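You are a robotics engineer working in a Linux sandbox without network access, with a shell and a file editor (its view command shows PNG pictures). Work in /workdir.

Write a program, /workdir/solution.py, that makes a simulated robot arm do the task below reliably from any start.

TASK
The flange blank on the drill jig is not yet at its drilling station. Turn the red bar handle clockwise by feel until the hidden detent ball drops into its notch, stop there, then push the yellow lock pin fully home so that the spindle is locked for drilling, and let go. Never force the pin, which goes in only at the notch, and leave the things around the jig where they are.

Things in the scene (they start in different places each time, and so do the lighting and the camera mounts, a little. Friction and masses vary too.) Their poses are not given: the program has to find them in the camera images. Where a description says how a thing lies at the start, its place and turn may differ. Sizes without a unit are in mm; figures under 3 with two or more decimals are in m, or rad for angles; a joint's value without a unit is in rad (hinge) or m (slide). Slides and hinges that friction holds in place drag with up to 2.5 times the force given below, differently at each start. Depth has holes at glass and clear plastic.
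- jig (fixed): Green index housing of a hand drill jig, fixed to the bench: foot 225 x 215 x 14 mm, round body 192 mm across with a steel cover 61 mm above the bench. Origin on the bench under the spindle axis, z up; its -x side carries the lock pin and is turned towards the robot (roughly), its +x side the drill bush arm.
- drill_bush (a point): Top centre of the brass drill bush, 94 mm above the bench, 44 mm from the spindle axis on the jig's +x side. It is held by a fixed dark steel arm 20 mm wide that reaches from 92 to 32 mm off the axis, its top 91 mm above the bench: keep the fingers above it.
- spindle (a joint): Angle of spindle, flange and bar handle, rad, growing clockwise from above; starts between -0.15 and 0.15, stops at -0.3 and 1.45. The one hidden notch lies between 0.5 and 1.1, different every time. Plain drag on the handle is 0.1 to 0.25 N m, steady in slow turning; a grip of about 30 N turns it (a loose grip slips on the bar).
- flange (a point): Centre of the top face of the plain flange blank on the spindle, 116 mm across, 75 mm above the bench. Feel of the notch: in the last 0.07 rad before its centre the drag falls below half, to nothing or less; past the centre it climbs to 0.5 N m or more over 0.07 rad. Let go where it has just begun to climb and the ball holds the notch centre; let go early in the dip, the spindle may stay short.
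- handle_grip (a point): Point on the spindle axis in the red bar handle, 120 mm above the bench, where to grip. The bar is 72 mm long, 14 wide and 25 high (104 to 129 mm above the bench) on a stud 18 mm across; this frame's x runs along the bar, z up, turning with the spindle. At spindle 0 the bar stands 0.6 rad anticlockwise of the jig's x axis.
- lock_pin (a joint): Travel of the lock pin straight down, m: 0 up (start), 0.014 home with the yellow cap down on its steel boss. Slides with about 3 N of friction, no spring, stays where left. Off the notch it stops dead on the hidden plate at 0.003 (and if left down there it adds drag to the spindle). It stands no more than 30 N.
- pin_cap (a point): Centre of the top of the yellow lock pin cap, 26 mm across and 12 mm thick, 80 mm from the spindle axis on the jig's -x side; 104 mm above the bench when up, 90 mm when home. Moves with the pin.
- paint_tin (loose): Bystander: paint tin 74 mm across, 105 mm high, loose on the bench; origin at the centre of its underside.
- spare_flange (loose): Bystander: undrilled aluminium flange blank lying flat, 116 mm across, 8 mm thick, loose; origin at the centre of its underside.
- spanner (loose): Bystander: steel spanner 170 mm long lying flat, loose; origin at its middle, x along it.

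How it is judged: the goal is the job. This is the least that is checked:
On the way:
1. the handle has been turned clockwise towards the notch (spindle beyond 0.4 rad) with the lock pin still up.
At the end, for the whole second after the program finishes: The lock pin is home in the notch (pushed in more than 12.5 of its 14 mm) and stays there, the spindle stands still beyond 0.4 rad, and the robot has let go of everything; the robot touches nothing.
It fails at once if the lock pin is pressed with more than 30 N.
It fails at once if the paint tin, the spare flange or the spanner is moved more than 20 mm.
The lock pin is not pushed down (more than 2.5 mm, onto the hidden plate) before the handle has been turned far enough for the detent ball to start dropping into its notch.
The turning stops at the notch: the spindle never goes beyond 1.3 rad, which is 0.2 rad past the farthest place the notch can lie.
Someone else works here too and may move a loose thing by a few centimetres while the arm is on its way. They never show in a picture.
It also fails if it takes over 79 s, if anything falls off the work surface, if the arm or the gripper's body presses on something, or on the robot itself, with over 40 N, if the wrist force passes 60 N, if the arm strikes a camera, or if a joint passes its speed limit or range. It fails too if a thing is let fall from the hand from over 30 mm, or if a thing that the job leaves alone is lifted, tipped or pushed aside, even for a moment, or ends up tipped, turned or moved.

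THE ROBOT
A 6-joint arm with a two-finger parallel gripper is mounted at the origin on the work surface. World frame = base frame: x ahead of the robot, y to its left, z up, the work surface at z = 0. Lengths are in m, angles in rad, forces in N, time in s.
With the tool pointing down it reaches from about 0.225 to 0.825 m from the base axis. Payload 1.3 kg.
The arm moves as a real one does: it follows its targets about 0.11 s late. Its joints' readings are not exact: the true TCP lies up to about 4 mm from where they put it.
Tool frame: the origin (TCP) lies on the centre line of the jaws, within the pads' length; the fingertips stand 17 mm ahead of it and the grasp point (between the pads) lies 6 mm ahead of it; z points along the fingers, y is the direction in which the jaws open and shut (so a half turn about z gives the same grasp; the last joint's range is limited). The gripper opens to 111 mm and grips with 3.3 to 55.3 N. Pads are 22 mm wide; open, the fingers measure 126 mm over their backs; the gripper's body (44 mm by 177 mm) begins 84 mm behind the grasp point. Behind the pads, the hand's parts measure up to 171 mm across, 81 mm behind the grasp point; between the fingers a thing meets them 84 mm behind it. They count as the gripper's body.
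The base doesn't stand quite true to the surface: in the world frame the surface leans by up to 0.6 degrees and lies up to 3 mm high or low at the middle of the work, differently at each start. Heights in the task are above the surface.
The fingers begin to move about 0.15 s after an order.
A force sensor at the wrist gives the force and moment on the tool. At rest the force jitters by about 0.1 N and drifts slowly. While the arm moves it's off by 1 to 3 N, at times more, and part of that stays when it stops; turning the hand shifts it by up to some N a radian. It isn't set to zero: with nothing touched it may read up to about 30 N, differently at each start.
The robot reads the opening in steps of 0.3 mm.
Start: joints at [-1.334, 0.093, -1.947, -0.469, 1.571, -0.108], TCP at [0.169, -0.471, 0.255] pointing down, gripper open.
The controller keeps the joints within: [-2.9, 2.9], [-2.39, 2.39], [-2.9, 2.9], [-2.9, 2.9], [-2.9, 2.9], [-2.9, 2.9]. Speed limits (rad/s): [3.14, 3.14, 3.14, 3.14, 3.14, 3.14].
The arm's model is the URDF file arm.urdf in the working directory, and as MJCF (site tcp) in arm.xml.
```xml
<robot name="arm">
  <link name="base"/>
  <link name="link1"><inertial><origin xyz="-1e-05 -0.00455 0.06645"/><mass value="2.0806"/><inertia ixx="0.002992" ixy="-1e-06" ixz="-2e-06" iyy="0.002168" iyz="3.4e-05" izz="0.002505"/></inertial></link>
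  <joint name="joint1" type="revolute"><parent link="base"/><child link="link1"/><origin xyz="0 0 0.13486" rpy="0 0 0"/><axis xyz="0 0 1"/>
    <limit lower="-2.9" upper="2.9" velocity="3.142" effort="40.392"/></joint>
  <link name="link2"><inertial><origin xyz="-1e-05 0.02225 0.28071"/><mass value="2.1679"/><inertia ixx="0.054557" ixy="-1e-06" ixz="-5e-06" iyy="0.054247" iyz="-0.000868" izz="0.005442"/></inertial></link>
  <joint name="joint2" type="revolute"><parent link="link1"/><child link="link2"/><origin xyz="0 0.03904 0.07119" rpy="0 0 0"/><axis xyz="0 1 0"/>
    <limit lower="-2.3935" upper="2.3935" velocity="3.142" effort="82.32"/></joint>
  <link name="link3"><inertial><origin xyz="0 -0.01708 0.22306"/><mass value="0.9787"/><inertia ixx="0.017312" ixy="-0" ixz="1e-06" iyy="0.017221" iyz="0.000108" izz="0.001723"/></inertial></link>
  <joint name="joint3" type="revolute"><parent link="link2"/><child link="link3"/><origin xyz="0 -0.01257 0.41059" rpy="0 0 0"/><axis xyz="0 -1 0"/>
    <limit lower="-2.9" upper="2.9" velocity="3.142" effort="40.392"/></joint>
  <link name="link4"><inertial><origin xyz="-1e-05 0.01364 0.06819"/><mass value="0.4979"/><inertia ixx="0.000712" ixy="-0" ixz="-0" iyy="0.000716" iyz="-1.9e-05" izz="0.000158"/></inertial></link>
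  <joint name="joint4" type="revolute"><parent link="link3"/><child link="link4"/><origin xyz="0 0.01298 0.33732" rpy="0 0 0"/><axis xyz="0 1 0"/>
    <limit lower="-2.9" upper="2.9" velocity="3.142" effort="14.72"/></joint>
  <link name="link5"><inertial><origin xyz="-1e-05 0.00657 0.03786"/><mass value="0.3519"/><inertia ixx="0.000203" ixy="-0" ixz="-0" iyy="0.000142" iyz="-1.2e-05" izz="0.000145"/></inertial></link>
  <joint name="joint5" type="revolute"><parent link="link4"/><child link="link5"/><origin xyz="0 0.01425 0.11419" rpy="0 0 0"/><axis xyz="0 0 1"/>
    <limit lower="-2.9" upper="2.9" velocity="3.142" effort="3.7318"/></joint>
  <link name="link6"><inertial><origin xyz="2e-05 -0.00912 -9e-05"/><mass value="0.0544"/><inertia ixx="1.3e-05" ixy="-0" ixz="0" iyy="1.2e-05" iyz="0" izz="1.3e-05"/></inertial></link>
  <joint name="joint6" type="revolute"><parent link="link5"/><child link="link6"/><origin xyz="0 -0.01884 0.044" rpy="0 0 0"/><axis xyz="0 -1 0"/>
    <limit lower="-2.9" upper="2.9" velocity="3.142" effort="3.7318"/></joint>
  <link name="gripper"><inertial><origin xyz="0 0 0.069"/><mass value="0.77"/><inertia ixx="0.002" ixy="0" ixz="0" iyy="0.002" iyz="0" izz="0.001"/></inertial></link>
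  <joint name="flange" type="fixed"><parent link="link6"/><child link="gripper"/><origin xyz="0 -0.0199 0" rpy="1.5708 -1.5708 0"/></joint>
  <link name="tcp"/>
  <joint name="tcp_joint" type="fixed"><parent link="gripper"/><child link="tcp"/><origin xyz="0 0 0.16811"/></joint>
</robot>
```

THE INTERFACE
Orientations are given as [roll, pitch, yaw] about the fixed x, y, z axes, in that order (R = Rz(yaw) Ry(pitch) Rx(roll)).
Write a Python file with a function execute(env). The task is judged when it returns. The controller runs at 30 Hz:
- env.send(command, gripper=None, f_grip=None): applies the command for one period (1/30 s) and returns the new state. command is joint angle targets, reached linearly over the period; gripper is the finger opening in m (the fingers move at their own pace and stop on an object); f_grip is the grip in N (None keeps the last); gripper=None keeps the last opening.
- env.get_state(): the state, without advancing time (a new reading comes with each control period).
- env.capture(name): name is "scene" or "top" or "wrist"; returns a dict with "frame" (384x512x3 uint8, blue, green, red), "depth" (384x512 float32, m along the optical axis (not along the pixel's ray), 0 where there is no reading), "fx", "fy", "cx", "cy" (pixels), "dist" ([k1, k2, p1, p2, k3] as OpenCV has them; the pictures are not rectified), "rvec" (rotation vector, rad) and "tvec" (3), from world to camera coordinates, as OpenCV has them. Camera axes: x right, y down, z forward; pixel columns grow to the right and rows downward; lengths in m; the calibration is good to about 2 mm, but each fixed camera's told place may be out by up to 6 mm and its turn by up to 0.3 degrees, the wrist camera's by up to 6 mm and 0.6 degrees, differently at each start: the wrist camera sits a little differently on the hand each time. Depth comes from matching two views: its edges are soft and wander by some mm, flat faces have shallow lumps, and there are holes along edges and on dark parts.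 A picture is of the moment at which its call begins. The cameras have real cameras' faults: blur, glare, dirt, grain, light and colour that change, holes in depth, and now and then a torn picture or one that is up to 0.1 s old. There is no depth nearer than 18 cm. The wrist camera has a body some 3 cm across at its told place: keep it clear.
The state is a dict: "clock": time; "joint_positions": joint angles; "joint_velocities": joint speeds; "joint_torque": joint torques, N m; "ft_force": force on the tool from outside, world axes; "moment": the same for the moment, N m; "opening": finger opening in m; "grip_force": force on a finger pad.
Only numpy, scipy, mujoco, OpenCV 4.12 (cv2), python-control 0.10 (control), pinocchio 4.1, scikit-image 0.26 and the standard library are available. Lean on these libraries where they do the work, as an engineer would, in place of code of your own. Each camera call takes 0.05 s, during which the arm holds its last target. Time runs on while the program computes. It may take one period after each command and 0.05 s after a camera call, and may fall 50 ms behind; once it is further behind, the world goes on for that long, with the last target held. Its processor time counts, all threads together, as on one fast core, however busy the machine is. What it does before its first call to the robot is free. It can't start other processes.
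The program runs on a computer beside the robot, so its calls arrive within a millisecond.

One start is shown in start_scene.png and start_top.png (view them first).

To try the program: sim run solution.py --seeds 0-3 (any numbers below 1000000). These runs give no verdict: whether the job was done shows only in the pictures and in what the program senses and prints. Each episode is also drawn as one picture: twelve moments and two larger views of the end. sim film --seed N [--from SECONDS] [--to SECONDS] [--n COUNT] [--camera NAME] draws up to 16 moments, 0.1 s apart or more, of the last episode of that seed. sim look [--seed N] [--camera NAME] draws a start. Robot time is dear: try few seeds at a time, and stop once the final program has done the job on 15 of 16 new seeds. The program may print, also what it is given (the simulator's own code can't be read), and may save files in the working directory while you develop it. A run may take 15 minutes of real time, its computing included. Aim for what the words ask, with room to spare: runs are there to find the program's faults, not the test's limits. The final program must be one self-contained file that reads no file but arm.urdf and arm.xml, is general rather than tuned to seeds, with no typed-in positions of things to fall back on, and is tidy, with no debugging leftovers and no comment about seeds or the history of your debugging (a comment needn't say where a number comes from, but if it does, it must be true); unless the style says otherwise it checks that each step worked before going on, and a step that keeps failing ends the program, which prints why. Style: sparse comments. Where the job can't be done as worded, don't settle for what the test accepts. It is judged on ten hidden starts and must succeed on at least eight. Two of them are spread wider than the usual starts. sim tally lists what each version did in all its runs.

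View /workdir/start_scene.png

View /workdir/start_top.png

```bash
cd /workdir; ls -la; cat arm.xml; sim --help; nproc
```

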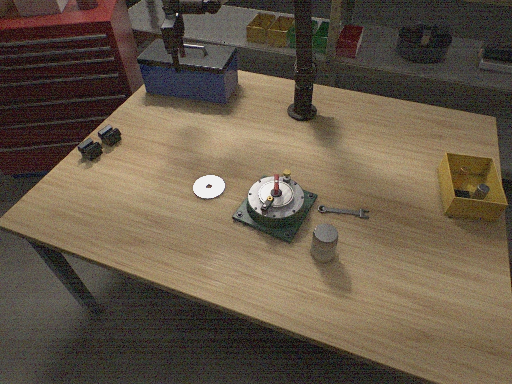

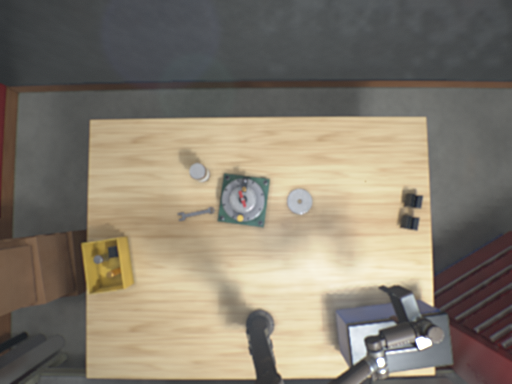

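```text
total 640
drwxr-xr-x  3 agent agent   4096 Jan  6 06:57 .
drwxr-xr-x 23 root  root    4096 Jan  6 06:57 ..
-rw-r--r--  1 agent agent   3042 Jan  1  1970 arm.urdf
-rw-r--r--  1 agent agent   2086 Jan  1  1970 arm.xml
drwxr-xr-x  2 agent agent   4096 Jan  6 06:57 pics
-rw-r--r--  1 agent agent 415274 Jan  1  1970 start_scene.png
-rw-r--r--  1 agent agent 213509 Jan  1  1970 start_top.png
<mujoco model="arm">
  <compiler angle="radian" eulerseq="XYZ"/>
  <worldbody>
    <body name="link1" pos="0 0 0.13486" euler="0 0 0">
      <joint name="joint1" axis="0 0 1" range="-2.9 2.9" armature="0.194"/>
      <inertial pos="-1e-05 -0.00455 0.06645" mass="2.0806" fullinertia="0.002992 0.002168 0.002505 -1e-06 -2e-06 3.4e-05"/>
      <body name="link2" pos="0 0.03904 0.07119" euler="0 0 0">
        <joint name="joint2" axis="0 1 0" range="-2.3935 2.3935" armature="0.366"/>
        <inertial pos="-1e-05 0.02225 0.28071" mass="2.1679" fullinertia="0.054557 0.054247 0.005442 -1e-06 -5e-06 -0.000868"/>
        <body name="link3" pos="0 -0.01257 0.41059" euler="0 0 0">
          <joint name="joint3" axis="0 -1 0" range="-2.9 2.9" armature="0.109"/>
          <inertial pos="0 -0.01708 0.22306" mass="0.9787" fullinertia="0.017312 0.017221 0.001723 -0 1e-06 0.000108"/>
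          <body name="link4" pos="0 0.01298 0.33732" euler="0 0 0">
            <joint name="joint4" axis="0 1 0" range="-2.9 2.9" armature="0.0262"/>
            <inertial pos="-1e-05 0.01364 0.06819" mass="0.4979" fullinertia="0.000712 0.000716 0.000158 -0 -0 -1.9e-05"/>
            <body name="link5" pos="0 0.01425 0.11419" euler="0 0 0">
              <joint name="joint5" axis="0 0 1" range="-2.9 2.9" armature="0.00687"/>
              <inertial pos="-1e-05 0.00657 0.03786" mass="0.3519" fullinertia="0.000203 0.000142 0.000145 -0 -0 -1.2e-05"/>
              <body name="link6" pos="0 -0.01884 0.044" euler="0 0 0">
                <joint name="joint6" axis="0 -1 0" range="-2.9 2.9" armature="0.00334"/>
                <inertial pos="2e-05 -0.00912 -9e-05" mass="0.0544" fullinertia="1.3e-05 1.2e-05 1.3e-05 -0 0 0"/>
                <body name="gripper" pos="0 -0.0199 0" euler="1.5708 -1.5708 0">
                  <inertial pos="0 0 0.069" mass="0.77" diaginertia="0.002 0.002 0.001"/>
                  <site name="tcp" pos="0 0 0.16811"/>
                </body>
              </body>
            </body>
          </body>
        </body>
      </body>
    </body>
  </worldbody>
</mujoco>usage: sim [-h] {run,look,film,tally} ...

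positional arguments:
  {run,look,film,tally}

options:
  -h, --help            show this help message and exit
4
```

```bash
cd /workdir; for c in run look film tally; do sim $c --help; done; sim look --seed 1 --camera wrist; ls pics; python3 -c "import matplotlib; print('mpl')"
```

```text
usage: sim run [-h] [--seeds SEEDS] [--film] program

positional arguments:
  program

options:
  -h, --help     show this help message and exit
  --seeds SEEDS
  --film
usage: sim look [-h] [--seed SEED] [--camera CAMERA]

options:
  -h, --help       show this help message and exit
  --seed SEED
  --camera CAMERA
usage: sim film [-h] [--seed SEED] [--from START] [--to STOP] [--n N]
                [--camera CAMERA]

options:
  -h, --help       show this help message and exit
  --seed SEED
  --from START
  --to STOP
  --n N
  --camera CAMERA
usage: sim tally [-h] [program]

positional arguments:
  program

options:
  -h, --help  show this help message and exit
picture: /workdir/pics/look_1.png
look_1.png
mpl
```

View /workdir/pics/look_1.png

```bash
cd /workdir; for s in 2 3 4 5 6 7; do sim look --seed $s --camera top; done; python3 -c "
import cv2,numpy as np
im=[cv2.imread(f'pics/look_{s}.png') for s in range(2,8)]
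print(im[0].shape)
cv2.imwrite('pics/m.png',np.vstack([np.hstack(im[:3]),np.hstack(im[3:])]))"
```

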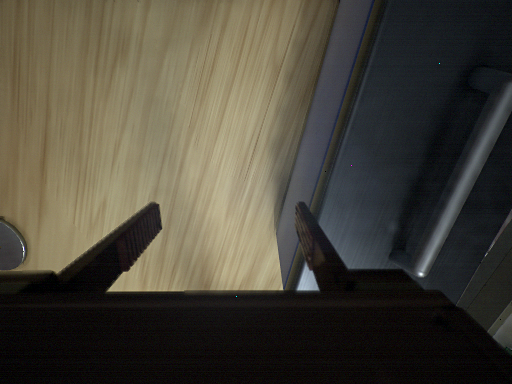

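```text
picture: /workdir/pics/look_2.png
picture: /workdir/pics/look_3.png
picture: /workdir/pics/look_4.png
picture: /workdir/pics/look_5.png
picture: /workdir/pics/look_6.png
picture: /workdir/pics/look_7.png
(384, 512, 3)
```

View /workdir/pics/m.png

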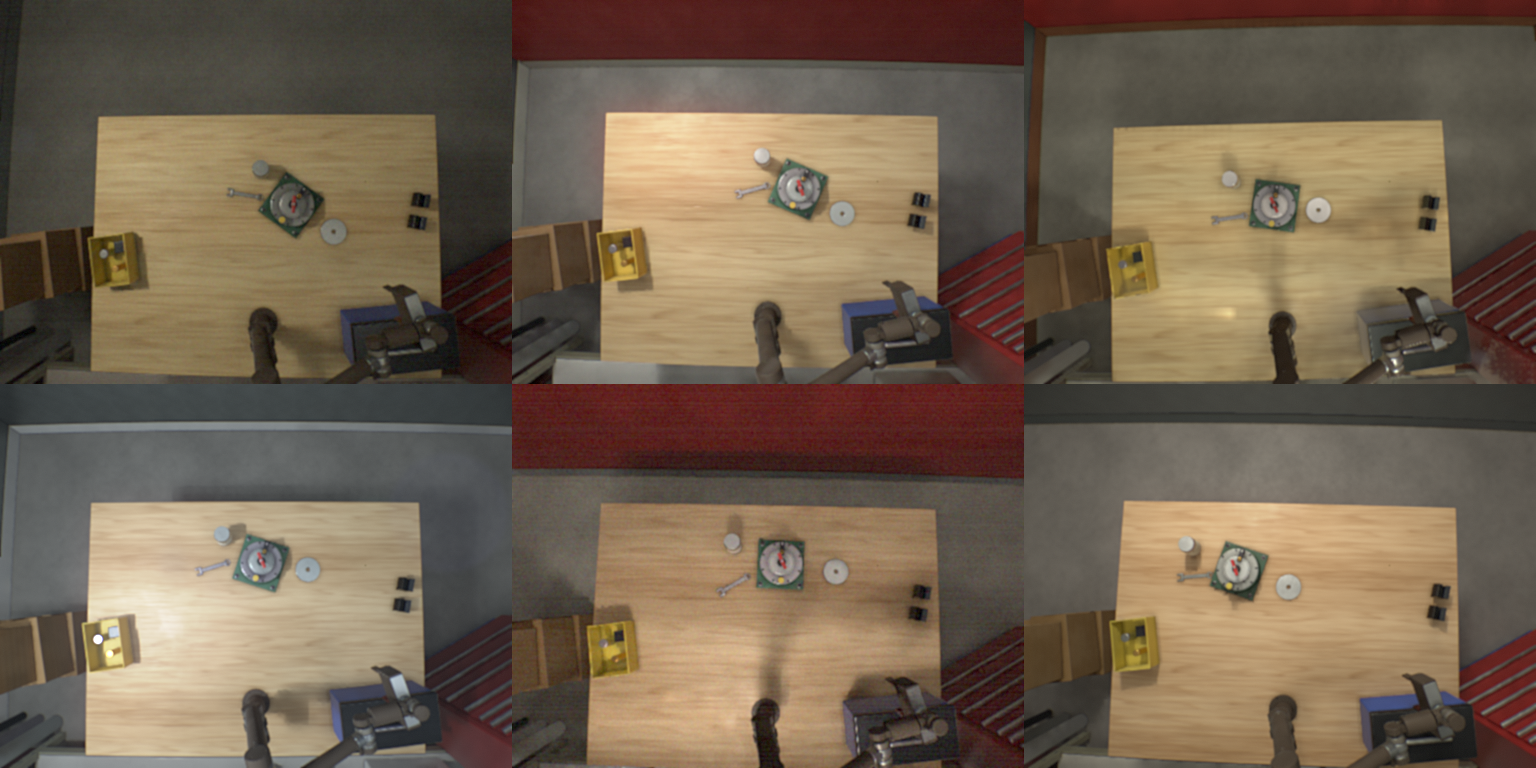

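```bash
cd /workdir; mkdir -p dev; cat > dev/p0.py <<'E'
import pickle,numpy as np,time
def execute(env):
    s=env.get_state(); print(s)
    d={n:[env.capture(n) for _ in range(2)] for n in ("top","scene","wrist")}
    d['s']=s
    pickle.dump(d,open(f'/workdir/dev/s_{int(time.time()*1000)%10**8}.pkl','wb'))
E
sim run dev/p0.py --seeds 0-1; ls dev
cat > dev/a0.py <<'E'
import pickle,glob,numpy as np,cv2,mujoco
np.set_printoptions(precision=4,suppress=True)
m=mujoco.MjModel.from_xml_path('arm.xml');D=mujoco.MjData(m)
for f in glob.glob('dev/s_*.pkl'):
    d=pickle.load(open(f,'rb'))
    D.qpos[:]=d['s']['joint_positions'];mujoco.mj_kinematics(m,D)
    p=D.site_xpos[0];R=D.site_xmat[0].reshape(3,3);print(p,R)
    for n in ("top","scene","wrist"):
        c=d[n][0];Rc=cv2.Rodrigues(np.array(c['rvec']))[0];pc=-Rc.T@np.ravel(c['tvec'])
        print(n,c['fx'],c['fy'],c['cx'],c['cy'],c['dist'],pc,Rc[2],(c['depth']>0).mean())
    print(R.T@(pc-p),R.T@Rc.T)
E
python3 dev/a0.py
```

```text
seed 0: ran (1.6 s)
  peaks (forces smoothed over 0.04 s; joint_speed as a share of its limit): {'wrist_N': 1.84, 'joint_speed': 0.02}
  printed:
    {'clock': 0.0, 'joint_positions': array([-1.33267348,  0.10395067, -1.95388462, -0.45941327,  1.56792765,
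           -0.10761678]), 'joint_velocities': array([ 0.00561455, -0.04018587,  0.05071237, -0.06443123, -0.0100504 ,
           -0.00053858]), 'joint_torque': array([-1.47863149e-02, -1.05522862e+01,  8.10138000e+00, -1.84074720e+00,
           -1.74683691e-03,  3.48555308e-03]), 'ft_force': array([  8.79909626,  17.14818723, -28.73828797]), 'moment': array([ 0.54996742, -0.02850529,  0.15273344]), 'grip_force': 0.0, 'opening': 0.111042}
seed 1: ran (1.6 s)
  peaks (forces smoothed over 0.04 s; joint_speed as a share of its limit): {'wrist_N': 1.87, 'joint_speed': 0.02}
  printed:
    {'clock': 0.0, 'joint_positions': array([-1.33791287,  0.10397192, -1.95382288, -0.45945919,  1.5649096 ,
           -0.10760478]), 'joint_velocities': array([ 0.00273747, -0.04061407,  0.04951313, -0.06293243,  0.01731655,
            0.00402199]), 'joint_torque': array([ 9.49243599e-02, -1.05963735e+01,  8.06748748e+00, -1.83296882e+00,
            1.25257636e-02,  8.13693992e-03]), 'ft_force': array([  2.6189395 , -16.17937135,  -7.40601001]), 'moment': array([ 0.04783225, -0.00020877,  0.03634227]), 'grip_force': 0.0, 'opening': 0.111042}
2 run
p0.py
s_18686461.pkl
s_18687444.pkl
[ 0.1679 -0.4667  0.2454] [[ 0.3388 -0.9408 -0.0093]
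 [-0.9404 -0.3389  0.0262]
 [-0.0278 -0.0001 -0.9996]]
top 267.4285714285714 267.4285714285714 257.1 196.29999999999998 [-0.0298  0.      0.      0.      0.    ] [ 0.5023 -0.0072  1.2513] [ 0.0594  0.0073 -0.9982] 0.8626759847005209
scene 368.848 368.73066666666665 257.58 191.2493333333333 [ 0.0076 -0.0499 -0.0001 -0.0005  0.0331] [1.3335 0.291  0.9671] [-0.6412 -0.2436 -0.7276] 0.943878173828125
wrist 215.808 230.84799999999998 257.74 173.57999999999998 [0. 0. 0. 0. 0.] [ 0.1755 -0.5486  0.3904] [-0.0989  0.2763 -0.956 ] 0.710540771484375
[ 0.0756  0.0206 -0.1472] [[-0.0001 -0.9637 -0.2668]
 [ 1.      0.     -0.0005]
 [ 0.0005 -0.2668  0.9637]]
[ 0.1649 -0.4677  0.2454] [[ 0.3339 -0.9425 -0.0121]
 [-0.9422 -0.3341  0.0254]
 [-0.028   0.0029 -0.9996]]
top 267.4285714285714 267.4285714285714 257.1 196.29999999999998 [-0.0298  0.      0.      0.      0.    ] [0.5117 0.0211 1.231 ] [ 0.0538 -0.0245 -0.9982] 0.8996836344401041
scene 368.848 368.73066666666665 257.58 191.2493333333333 [ 0.0076 -0.0499 -0.0001 -0.0005  0.0331] [1.3254 0.3176 0.9569] [-0.6188 -0.2702 -0.7377] 0.9496409098307291
wrist 215.808 230.84799999999998 257.74 173.57999999999998 [0. 0. 0. 0. 0.] [ 0.1724 -0.5496  0.3905] [-0.0999  0.2762 -0.9559] 0.6802419026692709
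[ 0.0756  0.0206 -0.1472] [[-0.0002 -0.9638 -0.2668]
 [ 1.      0.     -0.0009]
 [ 0.0009 -0.2668  0.9638]]
```

```bash
cd /workdir; cat > dev/a1.py <<'E'
import pickle,glob,numpy as np,cv2
import matplotlib; matplotlib.use('Agg'); import matplotlib.pyplot as plt
def cloud(c):
    h,w=c['depth'].shape
    K=np.array([[c['fx'],0,c['cx']],[0,c['fy'],c['cy']],[0,0,1]])
    uv=np.stack(np.meshgrid(np.arange(w),np.arange(h)),-1).astype(np.float32).reshape(-1,1,2)
    n=cv2.undistortPoints(uv,K,np.array(c['dist'],float)).reshape(h,w,2)
    P=np.dstack([n,np.ones((h,w))])*c['depth'][...,None]
    R=cv2.Rodrigues(np.array(c['rvec'],float))[0]
    W=(P-np.ravel(c['tvec']))@R; W[c['depth']<=0]=np.nan
    return W
if __name__=='__main__':
  fig,ax=plt.subplots(2,4,figsize=(20,10))
  for i,f in enumerate(glob.glob('dev/s_*.pkl')):
    d=pickle.load(open(f,'rb'))
    for j,n in enumerate(('top','scene')):
        c=d[n][0];W=cloud(c)
        ax[i,2*j].imshow(c['frame'][130:290,170:370,::-1]);ax[i,2*j+1].imshow(W[130:290,170:370,2],vmin=-.02,vmax=.13)
  plt.tight_layout();plt.savefig('pics/a.png',dpi=80)
E
python3 dev/a1.py
```

View /workdir/pics/a.png

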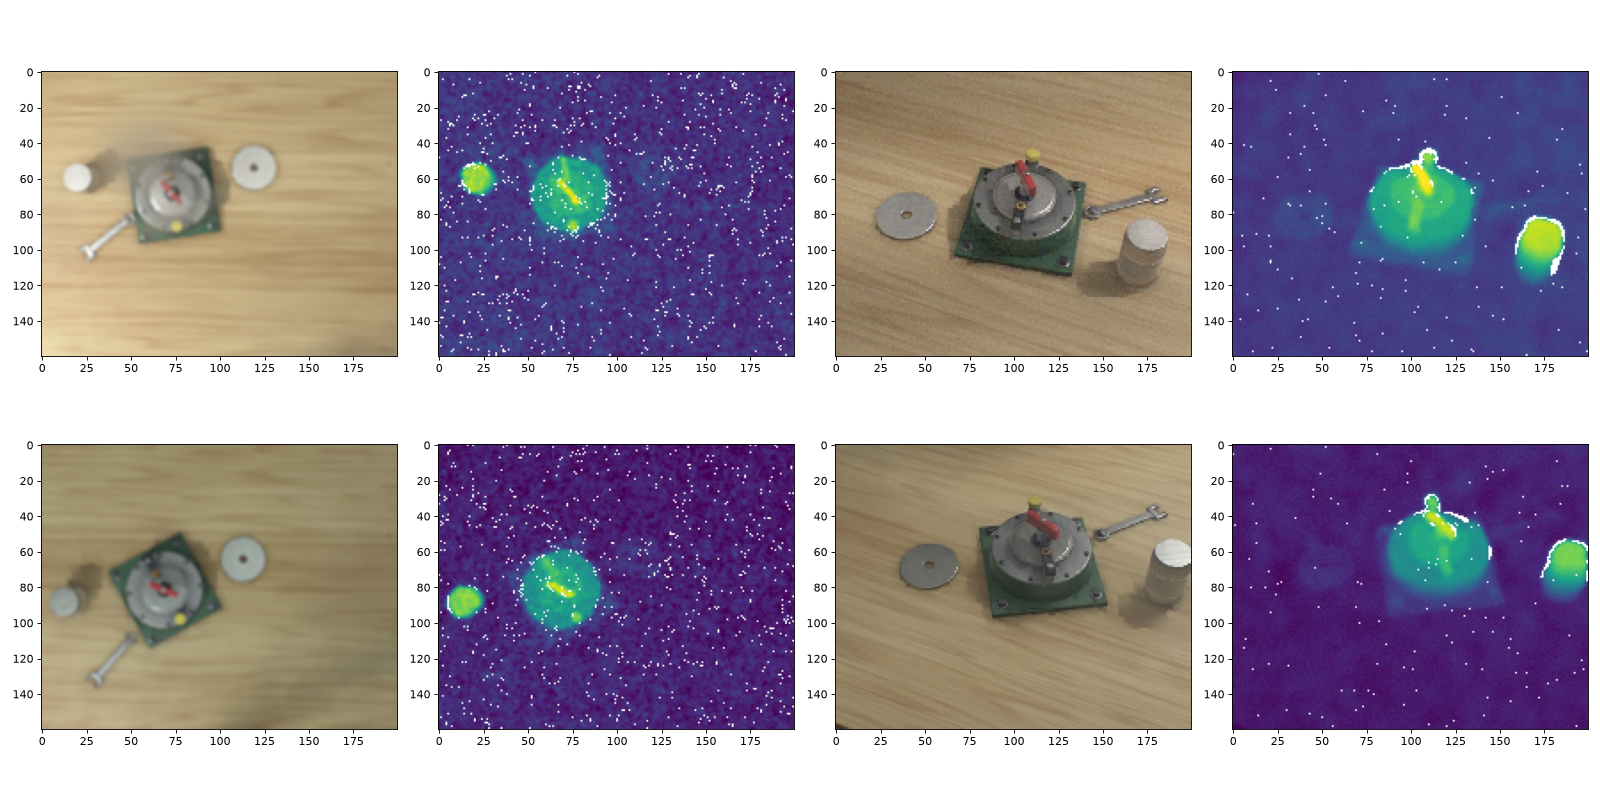

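```bash
cd /workdir; cat > dev/base.py <<'E'
import os
import cv2
import mujoco
import numpy as np
from scipy.spatial.transform import Rotation

cv2.setNumThreads(1)
DT = 1 / 30
BODY_RADIUS, COVER_Z = 0.096, 0.061

class Failure(Exception):
    pass

def down(yaw):
    return Rotation.from_euler("xyz", [np.pi, 0, yaw]).as_matrix()

class Arm:
    def __init__(self, env):
        self.env = env
        self.model = mujoco.MjModel.from_xml_path("arm.xml")
        self.data = mujoco.MjData(self.model)
        self.state = env.get_state()
        self.target = np.array(self.state["joint_positions"])
        self.log=[]; self.tag=''

    def fk(self, q):
        self.data.qpos[:] = q
        mujoco.mj_kinematics(self.model, self.data)
        return self.data.site_xpos[0].copy(), self.data.site_xmat[0].reshape(3, 3).copy()

    def ik(self, pos, rot, q):
        q = q.copy()
        jac = np.zeros((6, 6))
        for _ in range(100):
            p, r = self.fk(q)
            err = np.r_[pos - p, cv2.Rodrigues(rot @ r.T)[0].ravel()]
            if np.abs(err).max() < 2e-5:
                return q
            mujoco.mj_comPos(self.model, self.data)
            mujoco.mj_jacSite(self.model, self.data, jac[:3], jac[3:], 0)
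            dq = np.linalg.solve(jac.T @ jac + 1e-6 * np.eye(6), jac.T @ err)
            q += dq / max(1, np.abs(dq).max() / 0.2)
        raise Failure("ik")

    def send(self, q, **k):
        self.target = q
        self.state = self.env.send(q, **k)
        self.log.append((self.tag,q.copy(),self.state))

    def hold(self, t, **k):
        for _ in range(round(t/DT)): self.send(self.target, **k)

    def move_joints(self, pos, yaw, speed=0.9, tmin=0.6):
        q0=self.target; q1=self.ik(np.array(pos),down(yaw),q0)
        n=int(max(tmin,1.875*np.abs(q1-q0).max()/speed)/DT)
        for s in np.arange(1,n+1)/n:
            self.send(q0+(q1-q0)*s**3*(10-15*s+6*s*s))

def cloud(c):
    h,w=c['depth'].shape
    K=np.array([[c['fx'],0,c['cx']],[0,c['fy'],c['cy']],[0,0,1]])
    v,u=np.nonzero(c['depth'][::2,::2]>0); v*=2;u*=2
    n=cv2.undistortPoints(np.c_[u,v].astype(np.float32)[:,None],K,np.array(c['dist'],float))[:,0]
    P=np.c_[n,np.ones(len(n))]*c['depth'][v,u][:,None]
    R=cv2.Rodrigues(np.array(c['rvec'],float))[0]
    return (P-np.ravel(c['tvec']))@R

def coarse(shots):
    cell=0.01; lo=np.array([0.1,-0.6]); shape=(90,120)
    P=np.vstack([cloud(c) for c in shots])
    ij=((P[:,:2]-lo)/cell).astype(int); ok=(P[:,0]>lo[0])&(P[:,1]>lo[1])&(ij<shape).all(1)
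    ij=ij[ok];z=P[ok,2]; z=z-np.median(z)
    k=ij[:,0]*shape[1]+ij[:,1]
    n=np.bincount(k,minlength=np.prod(shape)).clip(1)
    mid=(np.bincount(k,(z>.04)&(z<.14),np.prod(shape))/n).reshape(shape)
    low=(np.bincount(k,(z<.04),np.prod(shape))/n).reshape(shape)
    r=np.hypot(*np.mgrid[-13:14,-13:14])*cell
    a=(r<.09)*1.;b=((r>.105)&(r<.13))*1.
    sc=cv2.filter2D(mid,-1,a/a.sum())*cv2.filter2D(low,-1,b/b.sum())
    i=np.unravel_index(sc.argmax(),shape)
    return lo+(np.array(i)+.5)*cell, sc.max()
E
cat dev/base.py > dev/p1.py; cat >> dev/p1.py <<'E'
import pickle,time
def execute(env):
    arm=Arm(env)
    fixed=[env.capture(n) for n in ('top','scene')]
    c,sc=coarse(fixed); print(c,sc)
    arm.hold(0.7)
    V=[]
    def look():
        arm.hold(0.7)
        V.append((arm.state,[env.capture('wrist') for _ in range(2)]))
    p,_=arm.fk(arm.target)
    arm.move_joints([p[0],p[1],0.30],-1.2)
    arm.move_joints([*c,0.26],0,speed=1.2); look()
    for yaw in (0,1.57,-1.57):
        arm.move_joints([*c,0.2],yaw,speed=1.8); look()
    arm.move_joints([*c,0.2],0.3,speed=1.8)
    arm.hold(0.5,gripper=0.0);look()
    pickle.dump(dict(fixed=fixed,V=V,log=arm.log),open(f'/workdir/dev/v_{int(time.time()*1000)%10**8}.pkl','wb'))
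E
sim run dev/p1.py --seeds 0-2
cat > dev/a2.py <<'E'
import pickle,glob,numpy as np,cv2,sys
sys.path.insert(0,'dev')
from a1 import *
fs=sorted(glob.glob('dev/v_*.pkl'))
rows=[]
for f in fs:
    d=pickle.load(open(f,'rb'))
    rows.append(np.hstack([d['V'][i][1][0]['frame'] for i in (1,2,4)]))
cv2.imwrite('pics/a.png',np.vstack(rows))
fig,ax=plt.subplots(3,3,figsize=(20,15))
for k,f in enumerate(fs):
    d=pickle.load(open(f,'rb'))
    for j,i in enumerate((0,1,2)): ax[k,j].imshow(cloud(d['V'][i][1][0])[:300,56:456,2],vmin=-.01,vmax=.14,cmap='turbo')
plt.tight_layout();plt.savefig('pics/b.png',dpi=80)
E
python3 dev/a2.py
```

View /workdir/pics/a.png

View /workdir/pics/b.png

```text
seed 0: ran (16.73 s)
  peaks (forces smoothed over 0.04 s; joint_speed as a share of its limit): {'wrist_N': 2.04, 'joint_speed': 0.59}
  printed:
    [0.555 0.065] 0.9616988361609702
seed 1: ran (16.73 s)
  peaks (forces smoothed over 0.04 s; joint_speed as a share of its limit): {'wrist_N': 2.17, 'joint_speed': 0.59}
  printed:
    [0.505 0.065] 0.9790762255370692
seed 2: ran (16.17 s)
  peaks (forces smoothed over 0.04 s; joint_speed as a share of its limit): {'wrist_N': 2.49, 'joint_speed': 0.59}
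  printed:
    [ 0.525 -0.125] 0.9683525769745647
seed 0 drawn, picture: /workdir/pics/film_5_0.png
seed 1 drawn, picture: /workdir/pics/film_5_1.png
seed 2 drawn, picture: /workdir/pics/film_5_2.png
3 run
```

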